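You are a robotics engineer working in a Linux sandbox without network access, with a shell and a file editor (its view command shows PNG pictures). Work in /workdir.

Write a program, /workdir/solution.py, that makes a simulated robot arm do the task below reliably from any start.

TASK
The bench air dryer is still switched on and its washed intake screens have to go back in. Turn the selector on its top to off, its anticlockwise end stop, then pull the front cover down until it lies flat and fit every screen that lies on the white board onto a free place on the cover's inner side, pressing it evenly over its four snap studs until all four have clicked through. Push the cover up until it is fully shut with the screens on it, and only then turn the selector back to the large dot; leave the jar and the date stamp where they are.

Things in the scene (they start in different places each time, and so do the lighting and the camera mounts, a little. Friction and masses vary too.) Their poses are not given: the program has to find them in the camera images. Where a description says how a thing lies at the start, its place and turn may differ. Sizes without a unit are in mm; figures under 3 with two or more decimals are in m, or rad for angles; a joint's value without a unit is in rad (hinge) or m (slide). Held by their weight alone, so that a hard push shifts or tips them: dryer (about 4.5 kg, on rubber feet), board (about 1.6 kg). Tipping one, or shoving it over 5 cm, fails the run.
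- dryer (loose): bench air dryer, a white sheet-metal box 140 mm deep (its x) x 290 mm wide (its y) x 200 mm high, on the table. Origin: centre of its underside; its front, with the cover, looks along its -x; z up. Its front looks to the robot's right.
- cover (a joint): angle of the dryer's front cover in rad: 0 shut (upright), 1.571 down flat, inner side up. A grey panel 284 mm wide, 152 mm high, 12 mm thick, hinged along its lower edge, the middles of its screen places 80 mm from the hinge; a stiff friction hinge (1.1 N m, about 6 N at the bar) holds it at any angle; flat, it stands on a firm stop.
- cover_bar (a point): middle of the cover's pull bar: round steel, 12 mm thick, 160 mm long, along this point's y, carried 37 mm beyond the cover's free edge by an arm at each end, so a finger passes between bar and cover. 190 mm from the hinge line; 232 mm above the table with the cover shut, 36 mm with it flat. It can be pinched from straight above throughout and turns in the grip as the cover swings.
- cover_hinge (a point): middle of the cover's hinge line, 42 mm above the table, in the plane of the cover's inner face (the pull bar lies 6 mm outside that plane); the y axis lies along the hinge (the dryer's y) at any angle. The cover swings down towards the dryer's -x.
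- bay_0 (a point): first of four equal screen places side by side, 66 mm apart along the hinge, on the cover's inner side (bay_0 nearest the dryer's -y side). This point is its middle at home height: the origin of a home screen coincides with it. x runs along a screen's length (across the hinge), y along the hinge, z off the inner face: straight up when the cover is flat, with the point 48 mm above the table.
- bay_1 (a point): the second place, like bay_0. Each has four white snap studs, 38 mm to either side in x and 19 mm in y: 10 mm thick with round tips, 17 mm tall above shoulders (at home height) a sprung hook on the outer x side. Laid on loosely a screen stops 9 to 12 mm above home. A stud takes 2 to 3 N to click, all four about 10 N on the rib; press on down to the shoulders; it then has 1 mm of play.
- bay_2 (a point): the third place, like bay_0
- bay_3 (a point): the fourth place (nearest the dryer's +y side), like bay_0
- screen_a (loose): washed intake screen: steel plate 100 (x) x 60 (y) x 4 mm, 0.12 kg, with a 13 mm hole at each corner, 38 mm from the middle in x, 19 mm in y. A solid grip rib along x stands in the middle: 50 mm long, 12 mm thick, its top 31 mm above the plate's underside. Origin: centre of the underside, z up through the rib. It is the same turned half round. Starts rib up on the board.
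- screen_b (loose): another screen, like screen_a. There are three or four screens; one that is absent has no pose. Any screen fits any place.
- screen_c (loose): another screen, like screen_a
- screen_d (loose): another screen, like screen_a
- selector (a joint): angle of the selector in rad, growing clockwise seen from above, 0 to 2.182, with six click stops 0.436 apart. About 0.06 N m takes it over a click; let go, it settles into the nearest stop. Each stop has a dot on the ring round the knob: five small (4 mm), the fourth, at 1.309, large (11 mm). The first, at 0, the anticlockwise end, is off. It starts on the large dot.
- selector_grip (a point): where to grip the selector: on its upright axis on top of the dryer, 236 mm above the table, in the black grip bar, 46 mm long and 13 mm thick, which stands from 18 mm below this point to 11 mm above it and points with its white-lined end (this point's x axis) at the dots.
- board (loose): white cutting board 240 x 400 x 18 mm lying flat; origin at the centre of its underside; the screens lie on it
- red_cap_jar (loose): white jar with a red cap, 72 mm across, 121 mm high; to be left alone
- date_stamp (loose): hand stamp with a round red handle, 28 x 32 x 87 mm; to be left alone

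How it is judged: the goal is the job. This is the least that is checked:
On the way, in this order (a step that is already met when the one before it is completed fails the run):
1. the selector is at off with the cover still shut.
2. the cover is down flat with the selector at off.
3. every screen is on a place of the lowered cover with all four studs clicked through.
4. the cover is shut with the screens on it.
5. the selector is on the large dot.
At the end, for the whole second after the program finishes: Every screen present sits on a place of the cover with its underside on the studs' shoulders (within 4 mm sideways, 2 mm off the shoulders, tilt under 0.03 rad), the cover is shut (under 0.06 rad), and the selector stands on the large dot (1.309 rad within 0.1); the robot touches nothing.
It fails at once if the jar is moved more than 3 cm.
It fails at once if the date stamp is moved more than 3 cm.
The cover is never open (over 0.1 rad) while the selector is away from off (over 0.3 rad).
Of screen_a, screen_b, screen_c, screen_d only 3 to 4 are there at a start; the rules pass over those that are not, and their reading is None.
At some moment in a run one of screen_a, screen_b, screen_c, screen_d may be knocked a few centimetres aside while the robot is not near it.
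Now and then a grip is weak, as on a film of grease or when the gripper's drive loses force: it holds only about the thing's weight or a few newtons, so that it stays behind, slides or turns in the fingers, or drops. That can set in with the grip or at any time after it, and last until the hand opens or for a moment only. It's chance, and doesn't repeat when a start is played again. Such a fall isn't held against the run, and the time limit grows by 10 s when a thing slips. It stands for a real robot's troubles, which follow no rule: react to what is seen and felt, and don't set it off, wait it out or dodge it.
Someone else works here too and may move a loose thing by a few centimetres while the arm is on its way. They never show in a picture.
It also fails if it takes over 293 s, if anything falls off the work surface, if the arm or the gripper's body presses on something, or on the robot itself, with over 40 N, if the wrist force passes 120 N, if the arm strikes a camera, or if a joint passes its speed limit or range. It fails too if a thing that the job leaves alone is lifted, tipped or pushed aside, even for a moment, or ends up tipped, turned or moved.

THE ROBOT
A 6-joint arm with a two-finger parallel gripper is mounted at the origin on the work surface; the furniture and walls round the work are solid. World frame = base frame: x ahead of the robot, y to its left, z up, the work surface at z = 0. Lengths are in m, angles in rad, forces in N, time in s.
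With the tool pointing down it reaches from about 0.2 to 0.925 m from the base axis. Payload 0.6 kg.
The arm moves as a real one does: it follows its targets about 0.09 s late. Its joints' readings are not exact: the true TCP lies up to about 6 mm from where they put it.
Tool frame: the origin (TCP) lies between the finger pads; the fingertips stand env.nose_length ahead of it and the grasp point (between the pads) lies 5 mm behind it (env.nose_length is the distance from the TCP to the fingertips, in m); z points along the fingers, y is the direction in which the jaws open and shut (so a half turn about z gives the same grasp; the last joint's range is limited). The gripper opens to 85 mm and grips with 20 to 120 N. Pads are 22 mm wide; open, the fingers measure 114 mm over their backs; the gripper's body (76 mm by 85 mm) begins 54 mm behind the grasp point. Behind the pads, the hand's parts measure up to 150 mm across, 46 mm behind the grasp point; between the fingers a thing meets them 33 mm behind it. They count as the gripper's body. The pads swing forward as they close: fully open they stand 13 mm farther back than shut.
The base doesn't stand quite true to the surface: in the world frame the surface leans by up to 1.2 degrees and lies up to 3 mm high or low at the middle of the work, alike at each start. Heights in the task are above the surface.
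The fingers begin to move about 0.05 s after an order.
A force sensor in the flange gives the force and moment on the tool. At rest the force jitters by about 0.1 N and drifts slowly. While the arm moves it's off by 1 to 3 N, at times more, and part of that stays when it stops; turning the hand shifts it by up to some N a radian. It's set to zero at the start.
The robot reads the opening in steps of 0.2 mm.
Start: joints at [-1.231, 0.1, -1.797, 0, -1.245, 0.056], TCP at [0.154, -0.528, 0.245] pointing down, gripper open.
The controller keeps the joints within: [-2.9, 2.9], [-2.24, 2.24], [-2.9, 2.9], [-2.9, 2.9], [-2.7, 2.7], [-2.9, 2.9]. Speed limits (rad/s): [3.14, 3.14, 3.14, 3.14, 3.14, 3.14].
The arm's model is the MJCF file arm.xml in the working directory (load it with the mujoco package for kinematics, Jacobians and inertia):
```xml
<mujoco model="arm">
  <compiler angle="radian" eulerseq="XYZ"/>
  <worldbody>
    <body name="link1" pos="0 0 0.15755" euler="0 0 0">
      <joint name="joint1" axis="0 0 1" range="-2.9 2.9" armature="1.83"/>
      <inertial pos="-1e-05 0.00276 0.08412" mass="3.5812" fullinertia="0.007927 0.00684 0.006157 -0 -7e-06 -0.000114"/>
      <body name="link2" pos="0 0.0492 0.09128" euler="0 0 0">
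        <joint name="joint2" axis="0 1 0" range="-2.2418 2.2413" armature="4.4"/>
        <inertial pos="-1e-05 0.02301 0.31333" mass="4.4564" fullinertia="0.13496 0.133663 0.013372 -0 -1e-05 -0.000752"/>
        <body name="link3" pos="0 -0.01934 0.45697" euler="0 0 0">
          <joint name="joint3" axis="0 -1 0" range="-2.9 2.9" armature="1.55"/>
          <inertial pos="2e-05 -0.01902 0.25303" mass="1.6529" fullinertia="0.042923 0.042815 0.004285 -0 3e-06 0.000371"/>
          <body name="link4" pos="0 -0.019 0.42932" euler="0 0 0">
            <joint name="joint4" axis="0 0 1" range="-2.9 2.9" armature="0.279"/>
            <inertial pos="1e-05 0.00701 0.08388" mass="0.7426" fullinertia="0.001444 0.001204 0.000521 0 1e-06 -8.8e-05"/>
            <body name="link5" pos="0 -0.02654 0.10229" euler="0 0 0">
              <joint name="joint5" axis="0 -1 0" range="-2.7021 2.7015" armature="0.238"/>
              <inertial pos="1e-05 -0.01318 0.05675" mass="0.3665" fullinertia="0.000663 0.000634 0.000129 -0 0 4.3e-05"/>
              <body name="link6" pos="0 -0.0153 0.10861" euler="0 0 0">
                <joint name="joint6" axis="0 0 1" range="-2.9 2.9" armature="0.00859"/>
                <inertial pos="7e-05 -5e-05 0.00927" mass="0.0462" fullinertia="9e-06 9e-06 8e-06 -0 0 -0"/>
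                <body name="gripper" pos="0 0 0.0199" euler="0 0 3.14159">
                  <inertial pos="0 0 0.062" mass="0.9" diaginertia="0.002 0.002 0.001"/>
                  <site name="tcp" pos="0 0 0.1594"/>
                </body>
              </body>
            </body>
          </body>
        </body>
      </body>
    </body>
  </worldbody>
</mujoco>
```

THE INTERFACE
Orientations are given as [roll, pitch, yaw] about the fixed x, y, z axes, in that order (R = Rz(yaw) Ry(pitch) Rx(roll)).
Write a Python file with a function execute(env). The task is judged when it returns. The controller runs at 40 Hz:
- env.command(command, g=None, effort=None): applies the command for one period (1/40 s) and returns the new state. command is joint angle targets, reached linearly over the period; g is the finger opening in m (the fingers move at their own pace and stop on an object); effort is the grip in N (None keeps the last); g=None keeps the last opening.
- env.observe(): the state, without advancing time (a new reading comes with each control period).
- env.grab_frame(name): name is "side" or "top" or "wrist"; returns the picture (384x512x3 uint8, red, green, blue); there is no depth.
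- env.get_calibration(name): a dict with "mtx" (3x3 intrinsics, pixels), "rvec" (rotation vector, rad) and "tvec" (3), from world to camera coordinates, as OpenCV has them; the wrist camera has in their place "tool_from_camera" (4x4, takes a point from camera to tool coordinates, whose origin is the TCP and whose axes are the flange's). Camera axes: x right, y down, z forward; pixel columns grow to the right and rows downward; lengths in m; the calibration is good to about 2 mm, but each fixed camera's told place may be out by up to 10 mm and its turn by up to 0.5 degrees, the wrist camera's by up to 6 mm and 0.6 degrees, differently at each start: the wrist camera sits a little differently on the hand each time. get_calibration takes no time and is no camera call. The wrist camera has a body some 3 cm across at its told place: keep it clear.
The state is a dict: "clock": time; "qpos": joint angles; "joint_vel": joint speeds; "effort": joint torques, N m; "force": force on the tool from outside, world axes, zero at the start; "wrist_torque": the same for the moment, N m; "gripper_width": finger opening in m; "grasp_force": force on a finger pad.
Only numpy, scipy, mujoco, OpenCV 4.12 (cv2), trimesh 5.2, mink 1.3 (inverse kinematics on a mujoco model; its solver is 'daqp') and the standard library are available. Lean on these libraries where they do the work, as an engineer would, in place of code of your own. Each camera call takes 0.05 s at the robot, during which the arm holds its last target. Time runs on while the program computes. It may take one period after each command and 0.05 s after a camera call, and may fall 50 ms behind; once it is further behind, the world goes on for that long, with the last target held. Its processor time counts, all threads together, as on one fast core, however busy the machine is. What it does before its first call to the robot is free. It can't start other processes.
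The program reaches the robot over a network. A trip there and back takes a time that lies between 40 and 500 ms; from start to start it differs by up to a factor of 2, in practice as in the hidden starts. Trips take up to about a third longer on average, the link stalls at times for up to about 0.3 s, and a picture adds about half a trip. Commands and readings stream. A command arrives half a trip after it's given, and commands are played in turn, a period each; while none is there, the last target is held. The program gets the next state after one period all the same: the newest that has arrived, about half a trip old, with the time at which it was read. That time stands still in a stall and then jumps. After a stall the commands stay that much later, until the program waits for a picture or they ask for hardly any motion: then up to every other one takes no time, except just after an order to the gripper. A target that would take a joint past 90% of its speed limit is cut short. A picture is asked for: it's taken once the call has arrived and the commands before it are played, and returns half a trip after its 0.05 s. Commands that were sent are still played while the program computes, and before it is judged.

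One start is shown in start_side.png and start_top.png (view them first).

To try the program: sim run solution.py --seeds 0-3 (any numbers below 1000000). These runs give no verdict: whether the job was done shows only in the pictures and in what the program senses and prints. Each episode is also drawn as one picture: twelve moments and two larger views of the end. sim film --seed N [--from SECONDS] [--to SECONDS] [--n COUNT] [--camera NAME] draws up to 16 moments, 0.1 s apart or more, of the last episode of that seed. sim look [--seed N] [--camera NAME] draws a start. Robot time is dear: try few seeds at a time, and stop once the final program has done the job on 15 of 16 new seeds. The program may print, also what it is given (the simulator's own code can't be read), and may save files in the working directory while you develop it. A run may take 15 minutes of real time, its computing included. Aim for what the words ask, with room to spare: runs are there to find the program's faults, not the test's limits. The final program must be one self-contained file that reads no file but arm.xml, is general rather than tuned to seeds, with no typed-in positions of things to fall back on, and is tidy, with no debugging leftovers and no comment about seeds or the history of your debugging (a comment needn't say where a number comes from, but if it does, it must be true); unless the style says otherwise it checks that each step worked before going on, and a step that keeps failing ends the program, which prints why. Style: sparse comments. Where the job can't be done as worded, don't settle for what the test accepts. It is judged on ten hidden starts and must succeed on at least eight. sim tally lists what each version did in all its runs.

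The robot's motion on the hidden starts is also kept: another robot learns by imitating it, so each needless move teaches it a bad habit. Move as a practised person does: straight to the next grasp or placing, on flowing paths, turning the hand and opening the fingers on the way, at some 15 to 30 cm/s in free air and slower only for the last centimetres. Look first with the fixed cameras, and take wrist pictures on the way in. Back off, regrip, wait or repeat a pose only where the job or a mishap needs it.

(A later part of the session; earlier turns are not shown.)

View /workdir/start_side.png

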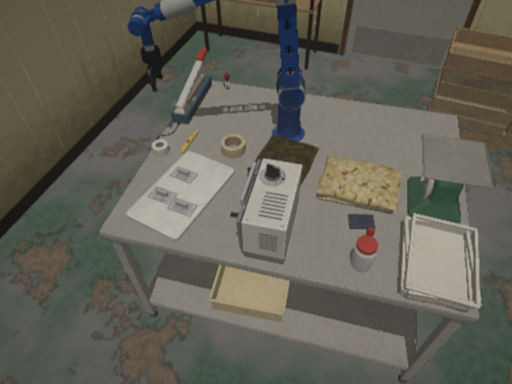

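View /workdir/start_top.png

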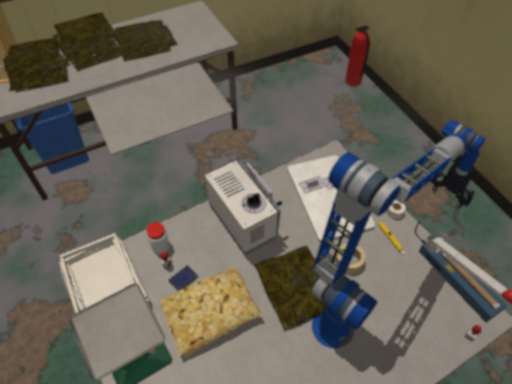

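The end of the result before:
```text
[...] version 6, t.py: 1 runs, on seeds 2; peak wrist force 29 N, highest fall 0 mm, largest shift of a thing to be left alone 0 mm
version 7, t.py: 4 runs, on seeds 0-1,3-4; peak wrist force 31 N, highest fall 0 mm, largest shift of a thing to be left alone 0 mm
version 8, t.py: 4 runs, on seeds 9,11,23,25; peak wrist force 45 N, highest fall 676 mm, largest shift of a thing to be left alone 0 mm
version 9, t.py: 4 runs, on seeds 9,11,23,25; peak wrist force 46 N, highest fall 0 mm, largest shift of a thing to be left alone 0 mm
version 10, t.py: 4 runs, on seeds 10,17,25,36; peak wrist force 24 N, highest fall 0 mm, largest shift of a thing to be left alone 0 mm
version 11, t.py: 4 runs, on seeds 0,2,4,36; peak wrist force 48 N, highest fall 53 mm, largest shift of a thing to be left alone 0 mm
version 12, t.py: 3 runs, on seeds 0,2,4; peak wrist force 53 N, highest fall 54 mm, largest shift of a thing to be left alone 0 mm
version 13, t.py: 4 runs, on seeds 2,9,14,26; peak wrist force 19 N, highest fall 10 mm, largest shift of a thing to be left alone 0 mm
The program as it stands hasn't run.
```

```bash
cd /workdir && sed -n 712,790p solution.py; sed -i '/^        before = self.dryer @ knob$/d' solution.py && python -m py_compile solution.py; python - <<'E'
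import ast,re
src=open('solution.py').read()
t=ast.parse(src)
for n in ast.walk(t):
    if isinstance(n,ast.FunctionDef):
        if len(re.findall(r'\b'+n.name+r'\b',src))<2: print('unused fn',n.name)
        st={x.id for x in ast.walk(n) if isinstance(x,ast.Name) and isinstance(x.ctx,ast.Store)}|{a.arg for a in n.args.args}
        ld={x.id for x in ast.walk(n) if isinstance(x,ast.Name) and isinstance(x.ctx,ast.Load)}
        if st-ld-{'_'}: print(n.name,st-ld)
for n in t.body:
    if isinstance(n,ast.Assign):
        for x in ast.walk(n.targets[0]):
            if isinstance(x,ast.Name) and len(re.findall(r'\b'+x.id+r'\b',src))<2: print('unused',x.id)
E
```

```text
    def turn_selector(self, goal):
        """Gives the picture that shows the selector at its goal."""
        arm, angle = self.arm, RUN_ANGLE - goal
        for attempt in range(TRIES + 1):
            self.travel(self.on_knob(angle, 0.288), 0.28 if arm.pose[2, 3] > 0.2 and self.near_dryer() else 0.1)
            view = self.look()
            self.see_dryer(view)
            seen = self.see_selector(view)
            if seen is not None and abs(seen - goal) < 0.1:
                return view
            if attempt == TRIES:
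                raise Failure("the selector is not seen to stand at its stop")
            if seen is None:
                continue
            angle = seen
            if goal > 0 and angle < 0.1:
                self.angle = self.see_cover_angle(view)
                if self.angle != SHUT:
                    self.swing_cover(SHUT)
                    continue
            if self.grasp(self.on_knob(angle), 0.018, 30):
                arm.move(self.on_knob(goal), speed=0.24, provided=lambda: norm(self.force()) < 25)
                arm.hold(0.1)
                arm.release()
                angle = OFF_HEADING - heading(inv(self.dryer) @ arm.pose @ frame(0, 0, 0, np.pi))

    def near_dryer(self):
        return at(inv(self.dryer), self.arm.pose[:3, 3])[0] > -0.2

    # ---- cover

    def look_at_cover(self, slack=0.05, along=0.02):
        """Look from above the bar; a cover within `slack` of flat is taken as flat."""
        hover = raised(self.on_bar(self.angle, along=along), 0.07 if self.angle > 0.6 else 0.05)
        self.travel(hover, hover[2, 3] if self.angle > 0.1 or self.near_dryer() else 0.1)
        view = self.look()
        if self.angle > 0.6:
            self.see_lowered_cover(view, scan=True, slack=slack)
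        else:
            self.see_dryer(view)
            self.angle = self.see_cover_angle(view)

    def pull_bar(self, goal):
        """Grip the bar and take it round the hinge; true if the cover's stop is felt at the end."""
        arm = self.arm
        # The bar rolls towards the fingertips as the cover rises, so that grip starts deeper.
        start = (self.angle, 0.004 if goal == FLAT else 0.001)
        end = (FLAT + 0.01, 0.004) if goal == FLAT else (SHUT - 0.016, 0.006)
        if not self.grasp(self.on_bar(*start), 0.022, 40):
            return False

        def following():
            return arm.holding() and norm(self.force()) < 32

        arc = [self.on_bar(*p) for p in np.linspace(start, end, 16)[1:]]
        lost = arm.move(*arc, speed=0.17, slow=0.04, provided=following)
        if lost is None:
            arm.settle()
            lost = None if following() else arm.actual
        resistance = self.force() @ (UP if goal == FLAT else -self.dryer[:3, 0])
        arm.release()
        if lost is None:
            self.angle = goal
            return resistance > (7.5 if goal == FLAT else 4)
        print("the cover did not follow the hand")
        x, _, z = at(inv(self.dryer), lost[:3, 3]) - HINGE
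        self.angle = np.clip(np.arctan2(-x, z), SHUT, FLAT)
        return False

    def swing_cover(self, goal):
        for _ in range(TRIES):
            felt = self.pull_bar(goal)
            if felt and goal == SHUT:  # the picture at the selector confirms it
                return
            self.look_at_cover(0.05 if felt or goal == SHUT else 0.025)
            if self.angle == goal:
                return
        raise Failure("the cover does not swing to its end")

unused fn execute
```

```bash
cd /workdir && cat > f.sh <<'E'
for s in "$@"; do sim run solution.py --seeds $s > o_$s 2>&1 & done; wait; for s in "$@"; do cat o_$s; done
E
sh f.sh 100 101 102 103
```

```text
seed 100: ran (63.14 s, 3.27 s of it while the program computed)
  peaks (forces smoothed over 0.04 s; joint_speed as a share of its limit): {'wrist_N': 18.44, 'joint_speed': 0.52}; upsets: ['screen_d knocked at 7.1 s']
  printed:
    a screen slipped from the fingers
    done: the screens are in, the cover is shut, the selector is on the large dot
seed 100 drawn, picture: /workdir/pics/film_46_100.png
1 run
seed 101: ran (54.88 s, 2.03 s of it while the program computed)
  peaks (forces smoothed over 0.04 s; joint_speed as a share of its limit): {'wrist_N': 16.79, 'joint_speed': 0.51}; upsets: ['screen_a knocked at 33.4 s']
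  printed:
    done: the screens are in, the cover is shut, the selector is on the large dot
seed 101 drawn, picture: /workdir/pics/film_45_101.png
1 run
seed 102: ran (65.28 s, 3.23 s of it while the program computed)
  peaks (forces smoothed over 0.04 s; joint_speed as a share of its limit): {'wrist_N': 69.95, 'joint_speed': 0.54}; upsets: ['screen_b knocked at 9.4 s', 'dryer was moved 26 mm at 12.1 s']
  printed:
    the fingers missed their grip
    a screen slipped from the fingers
    done: the screens are in, the cover is shut, the selector is on the large dot
seed 102 drawn, picture: /workdir/pics/film_47_102.png
1 run
seed 103: ran (65.45 s, 2.69 s of it while the program computed)
  peaks (forces smoothed over 0.04 s; joint_speed as a share of its limit): {'wrist_N': 34.09, 'joint_speed': 0.51}; upsets: ['dryer was moved 18 mm at 6.6 s', 'screen_c knocked at 20.3 s']
  printed:
    done: the screens are in, the cover is shut, the selector is on the large dot
seed 103 drawn, picture: /workdir/pics/film_44_103.png
1 run
```

View /workdir/pics/film_46_100.png

View /workdir/pics/film_47_102.png

View /workdir/pics/film_45_101.png

View /workdir/pics/film_44_103.png

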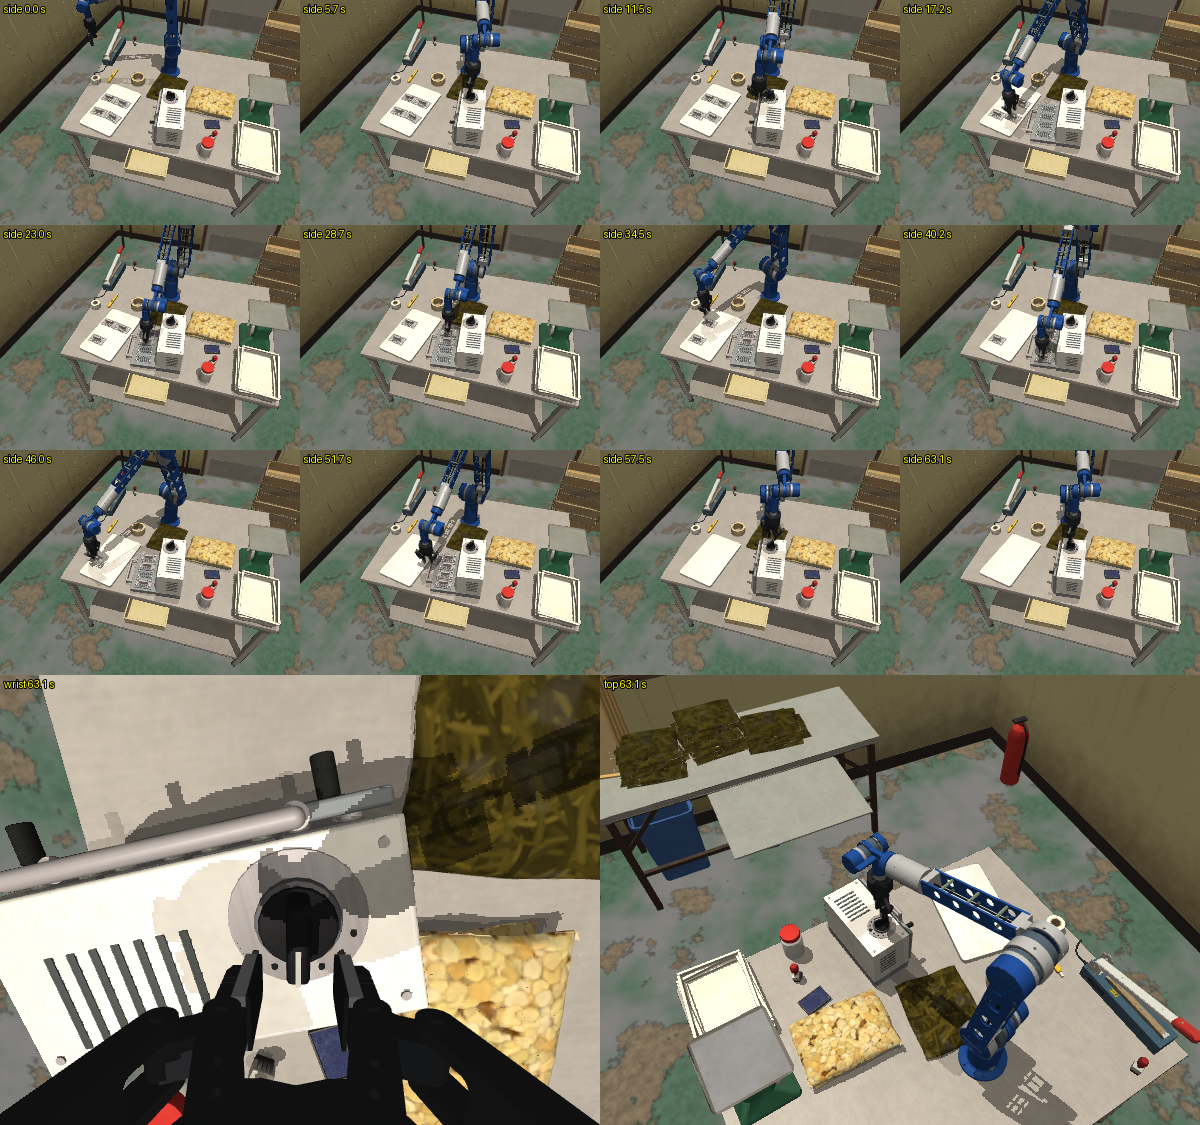

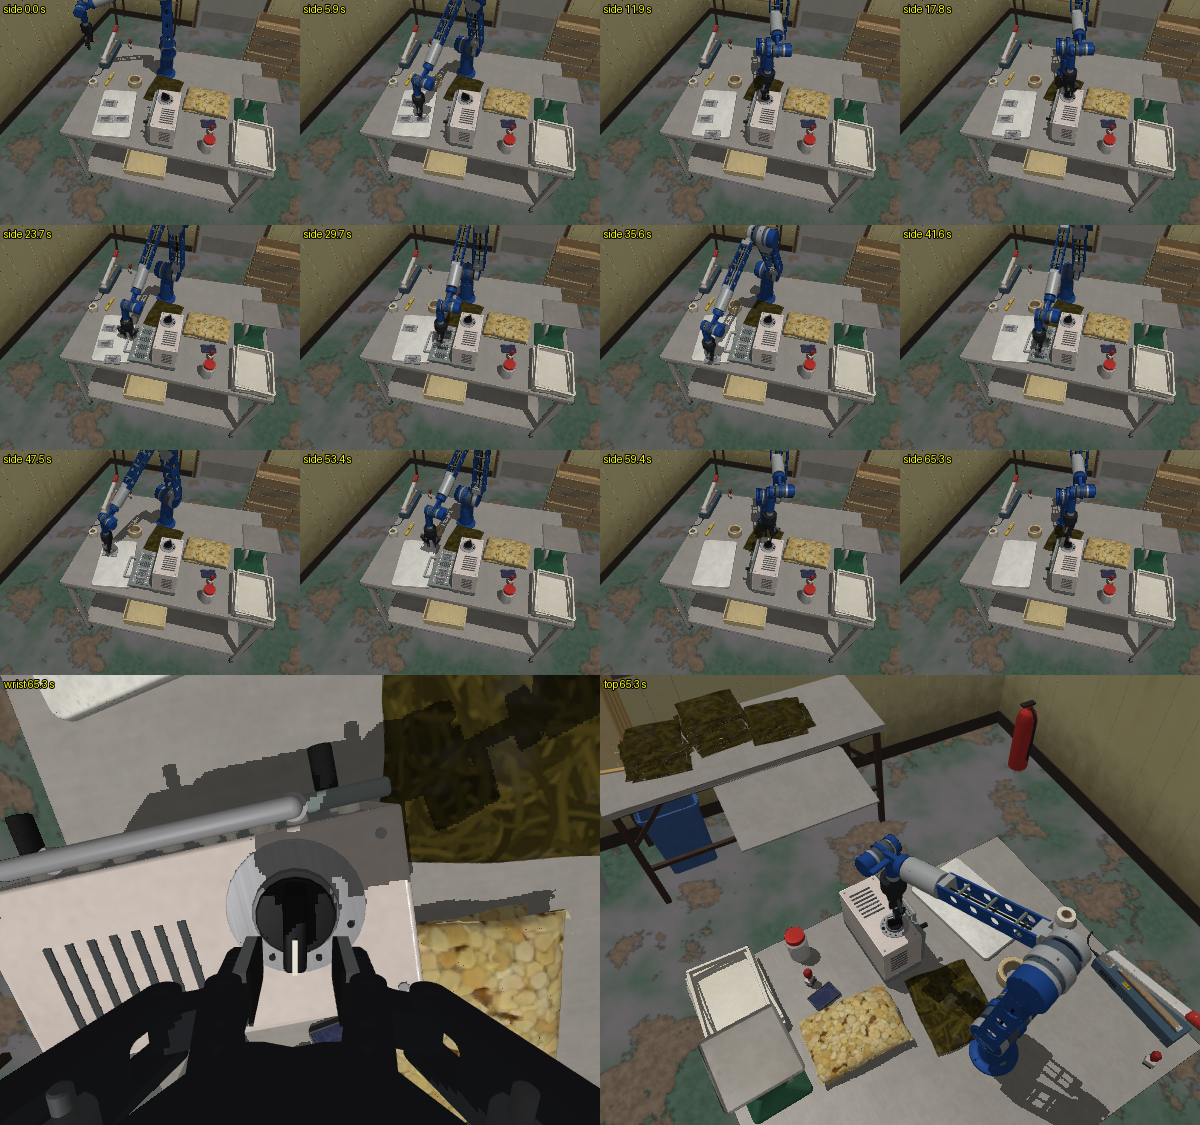

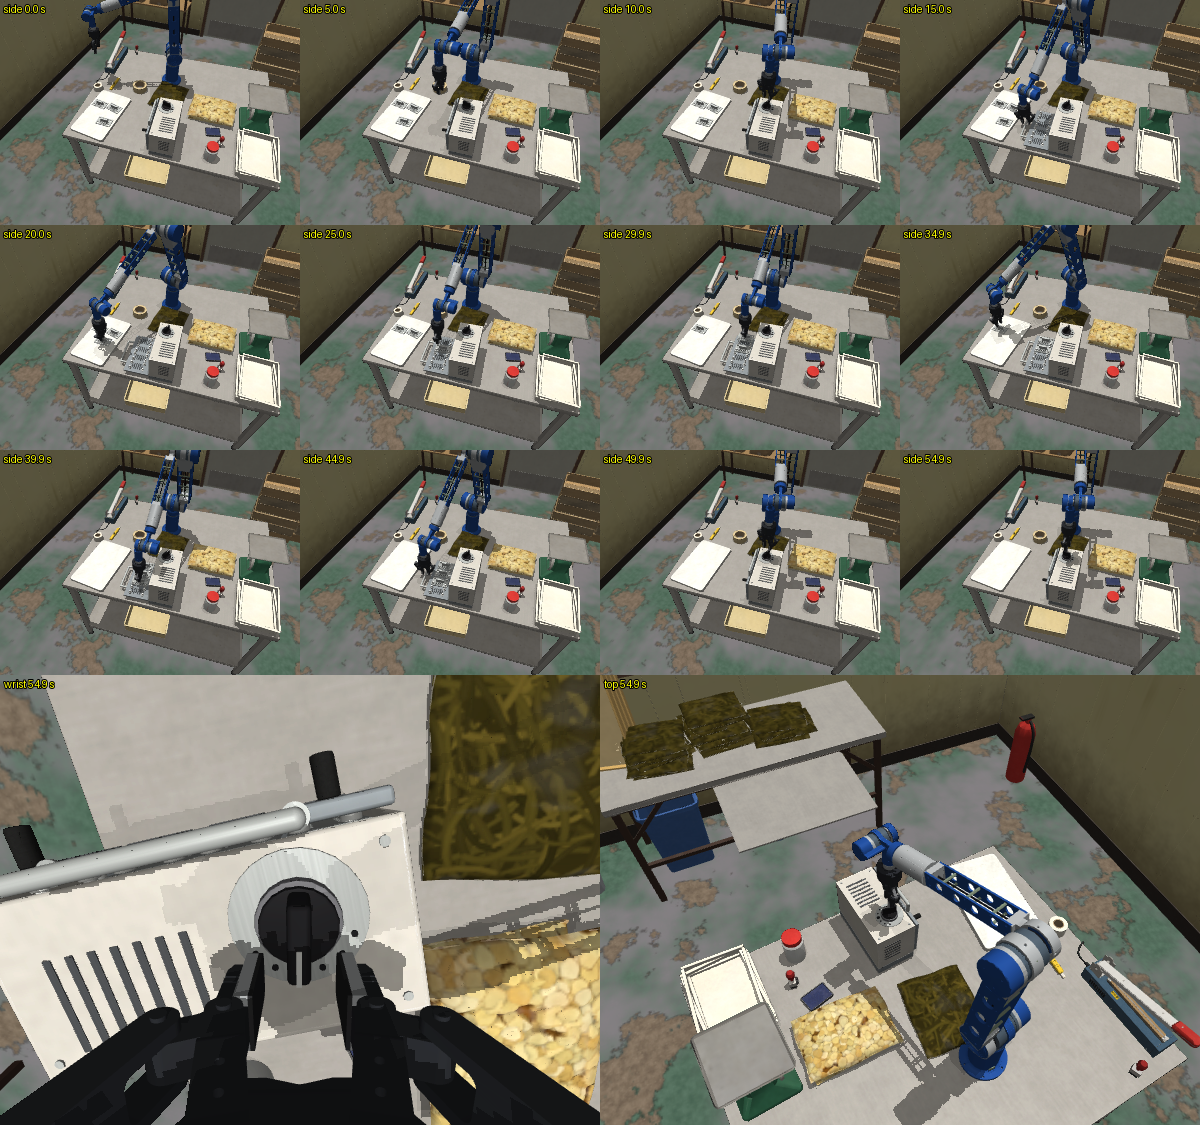

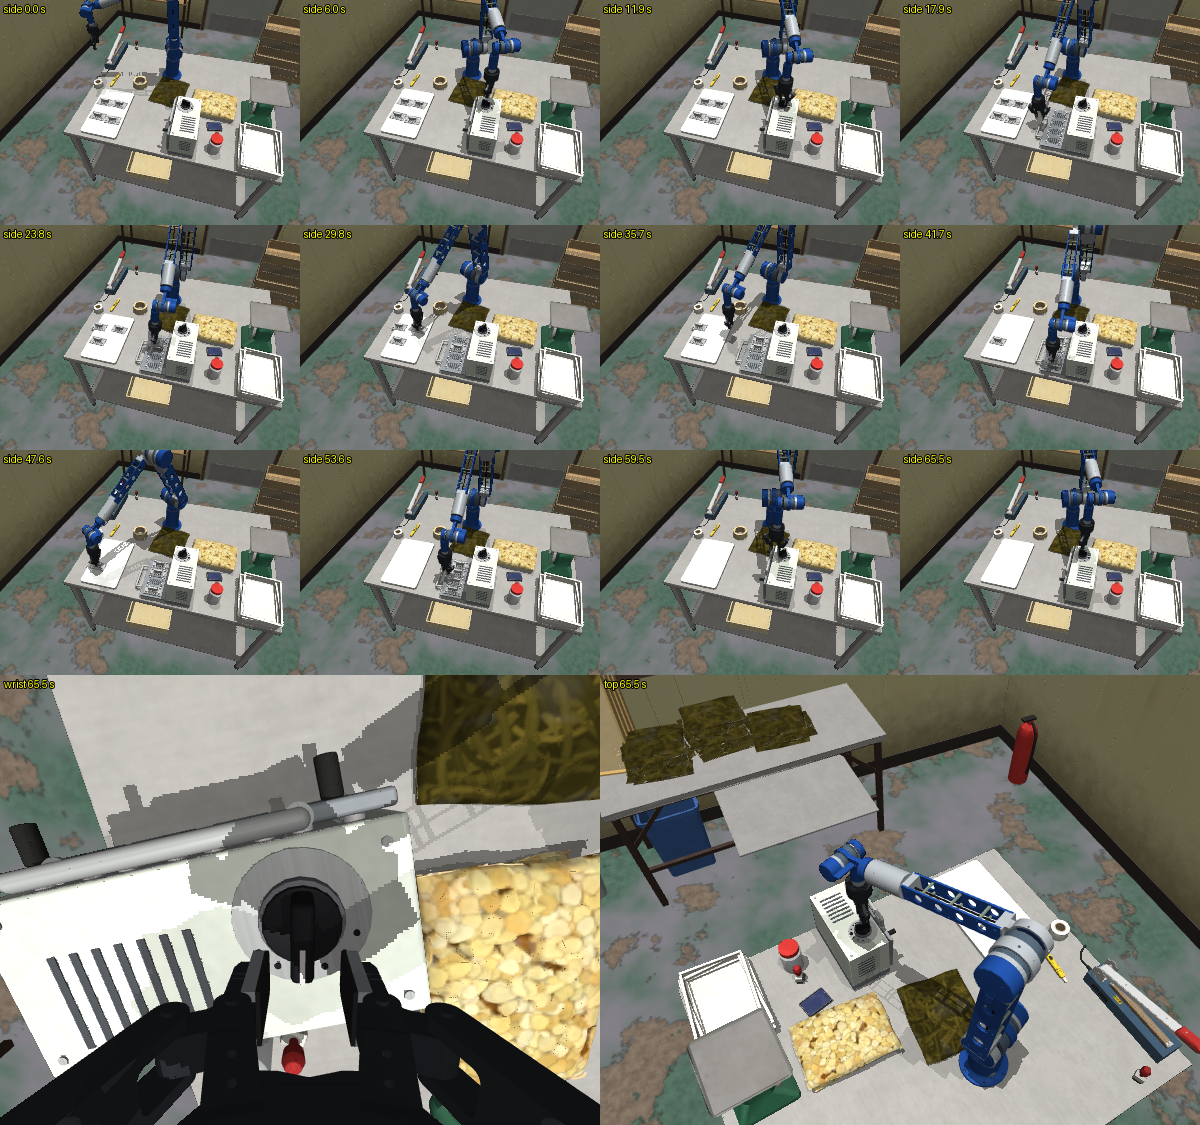

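```bash
cd /workdir && sim film --seed 102 --camera wrist --from 11.5 --to 16 --n 12; sim film --seed 100 --camera wrist --from 42 --to 54 --n 16; sim film --seed 102 --camera wrist --from 43 --to 56 --n 16; sim tally | tail -3
```

```text
picture: /workdir/pics/part_3_102.png
picture: /workdir/pics/part_4_100.png
picture: /workdir/pics/part_5_102.png
version 12, t.py: 3 runs, on seeds 0,2,4; peak wrist force 53 N, highest fall 54 mm, largest shift of a thing to be left alone 0 mm
version 13, t.py: 4 runs, on seeds 2,9,14,26; peak wrist force 19 N, highest fall 10 mm, largest shift of a thing to be left alone 0 mm
version 14, solution.py as it stands: 4 runs, on seeds 100-103; peak wrist force 70 N, highest fall 0 mm, largest shift of a thing to be left alone 0 mm
```

View /workdir/pics/part_3_102.png

View /workdir/pics/part_4_100.png

View /workdir/pics/part_5_102.png

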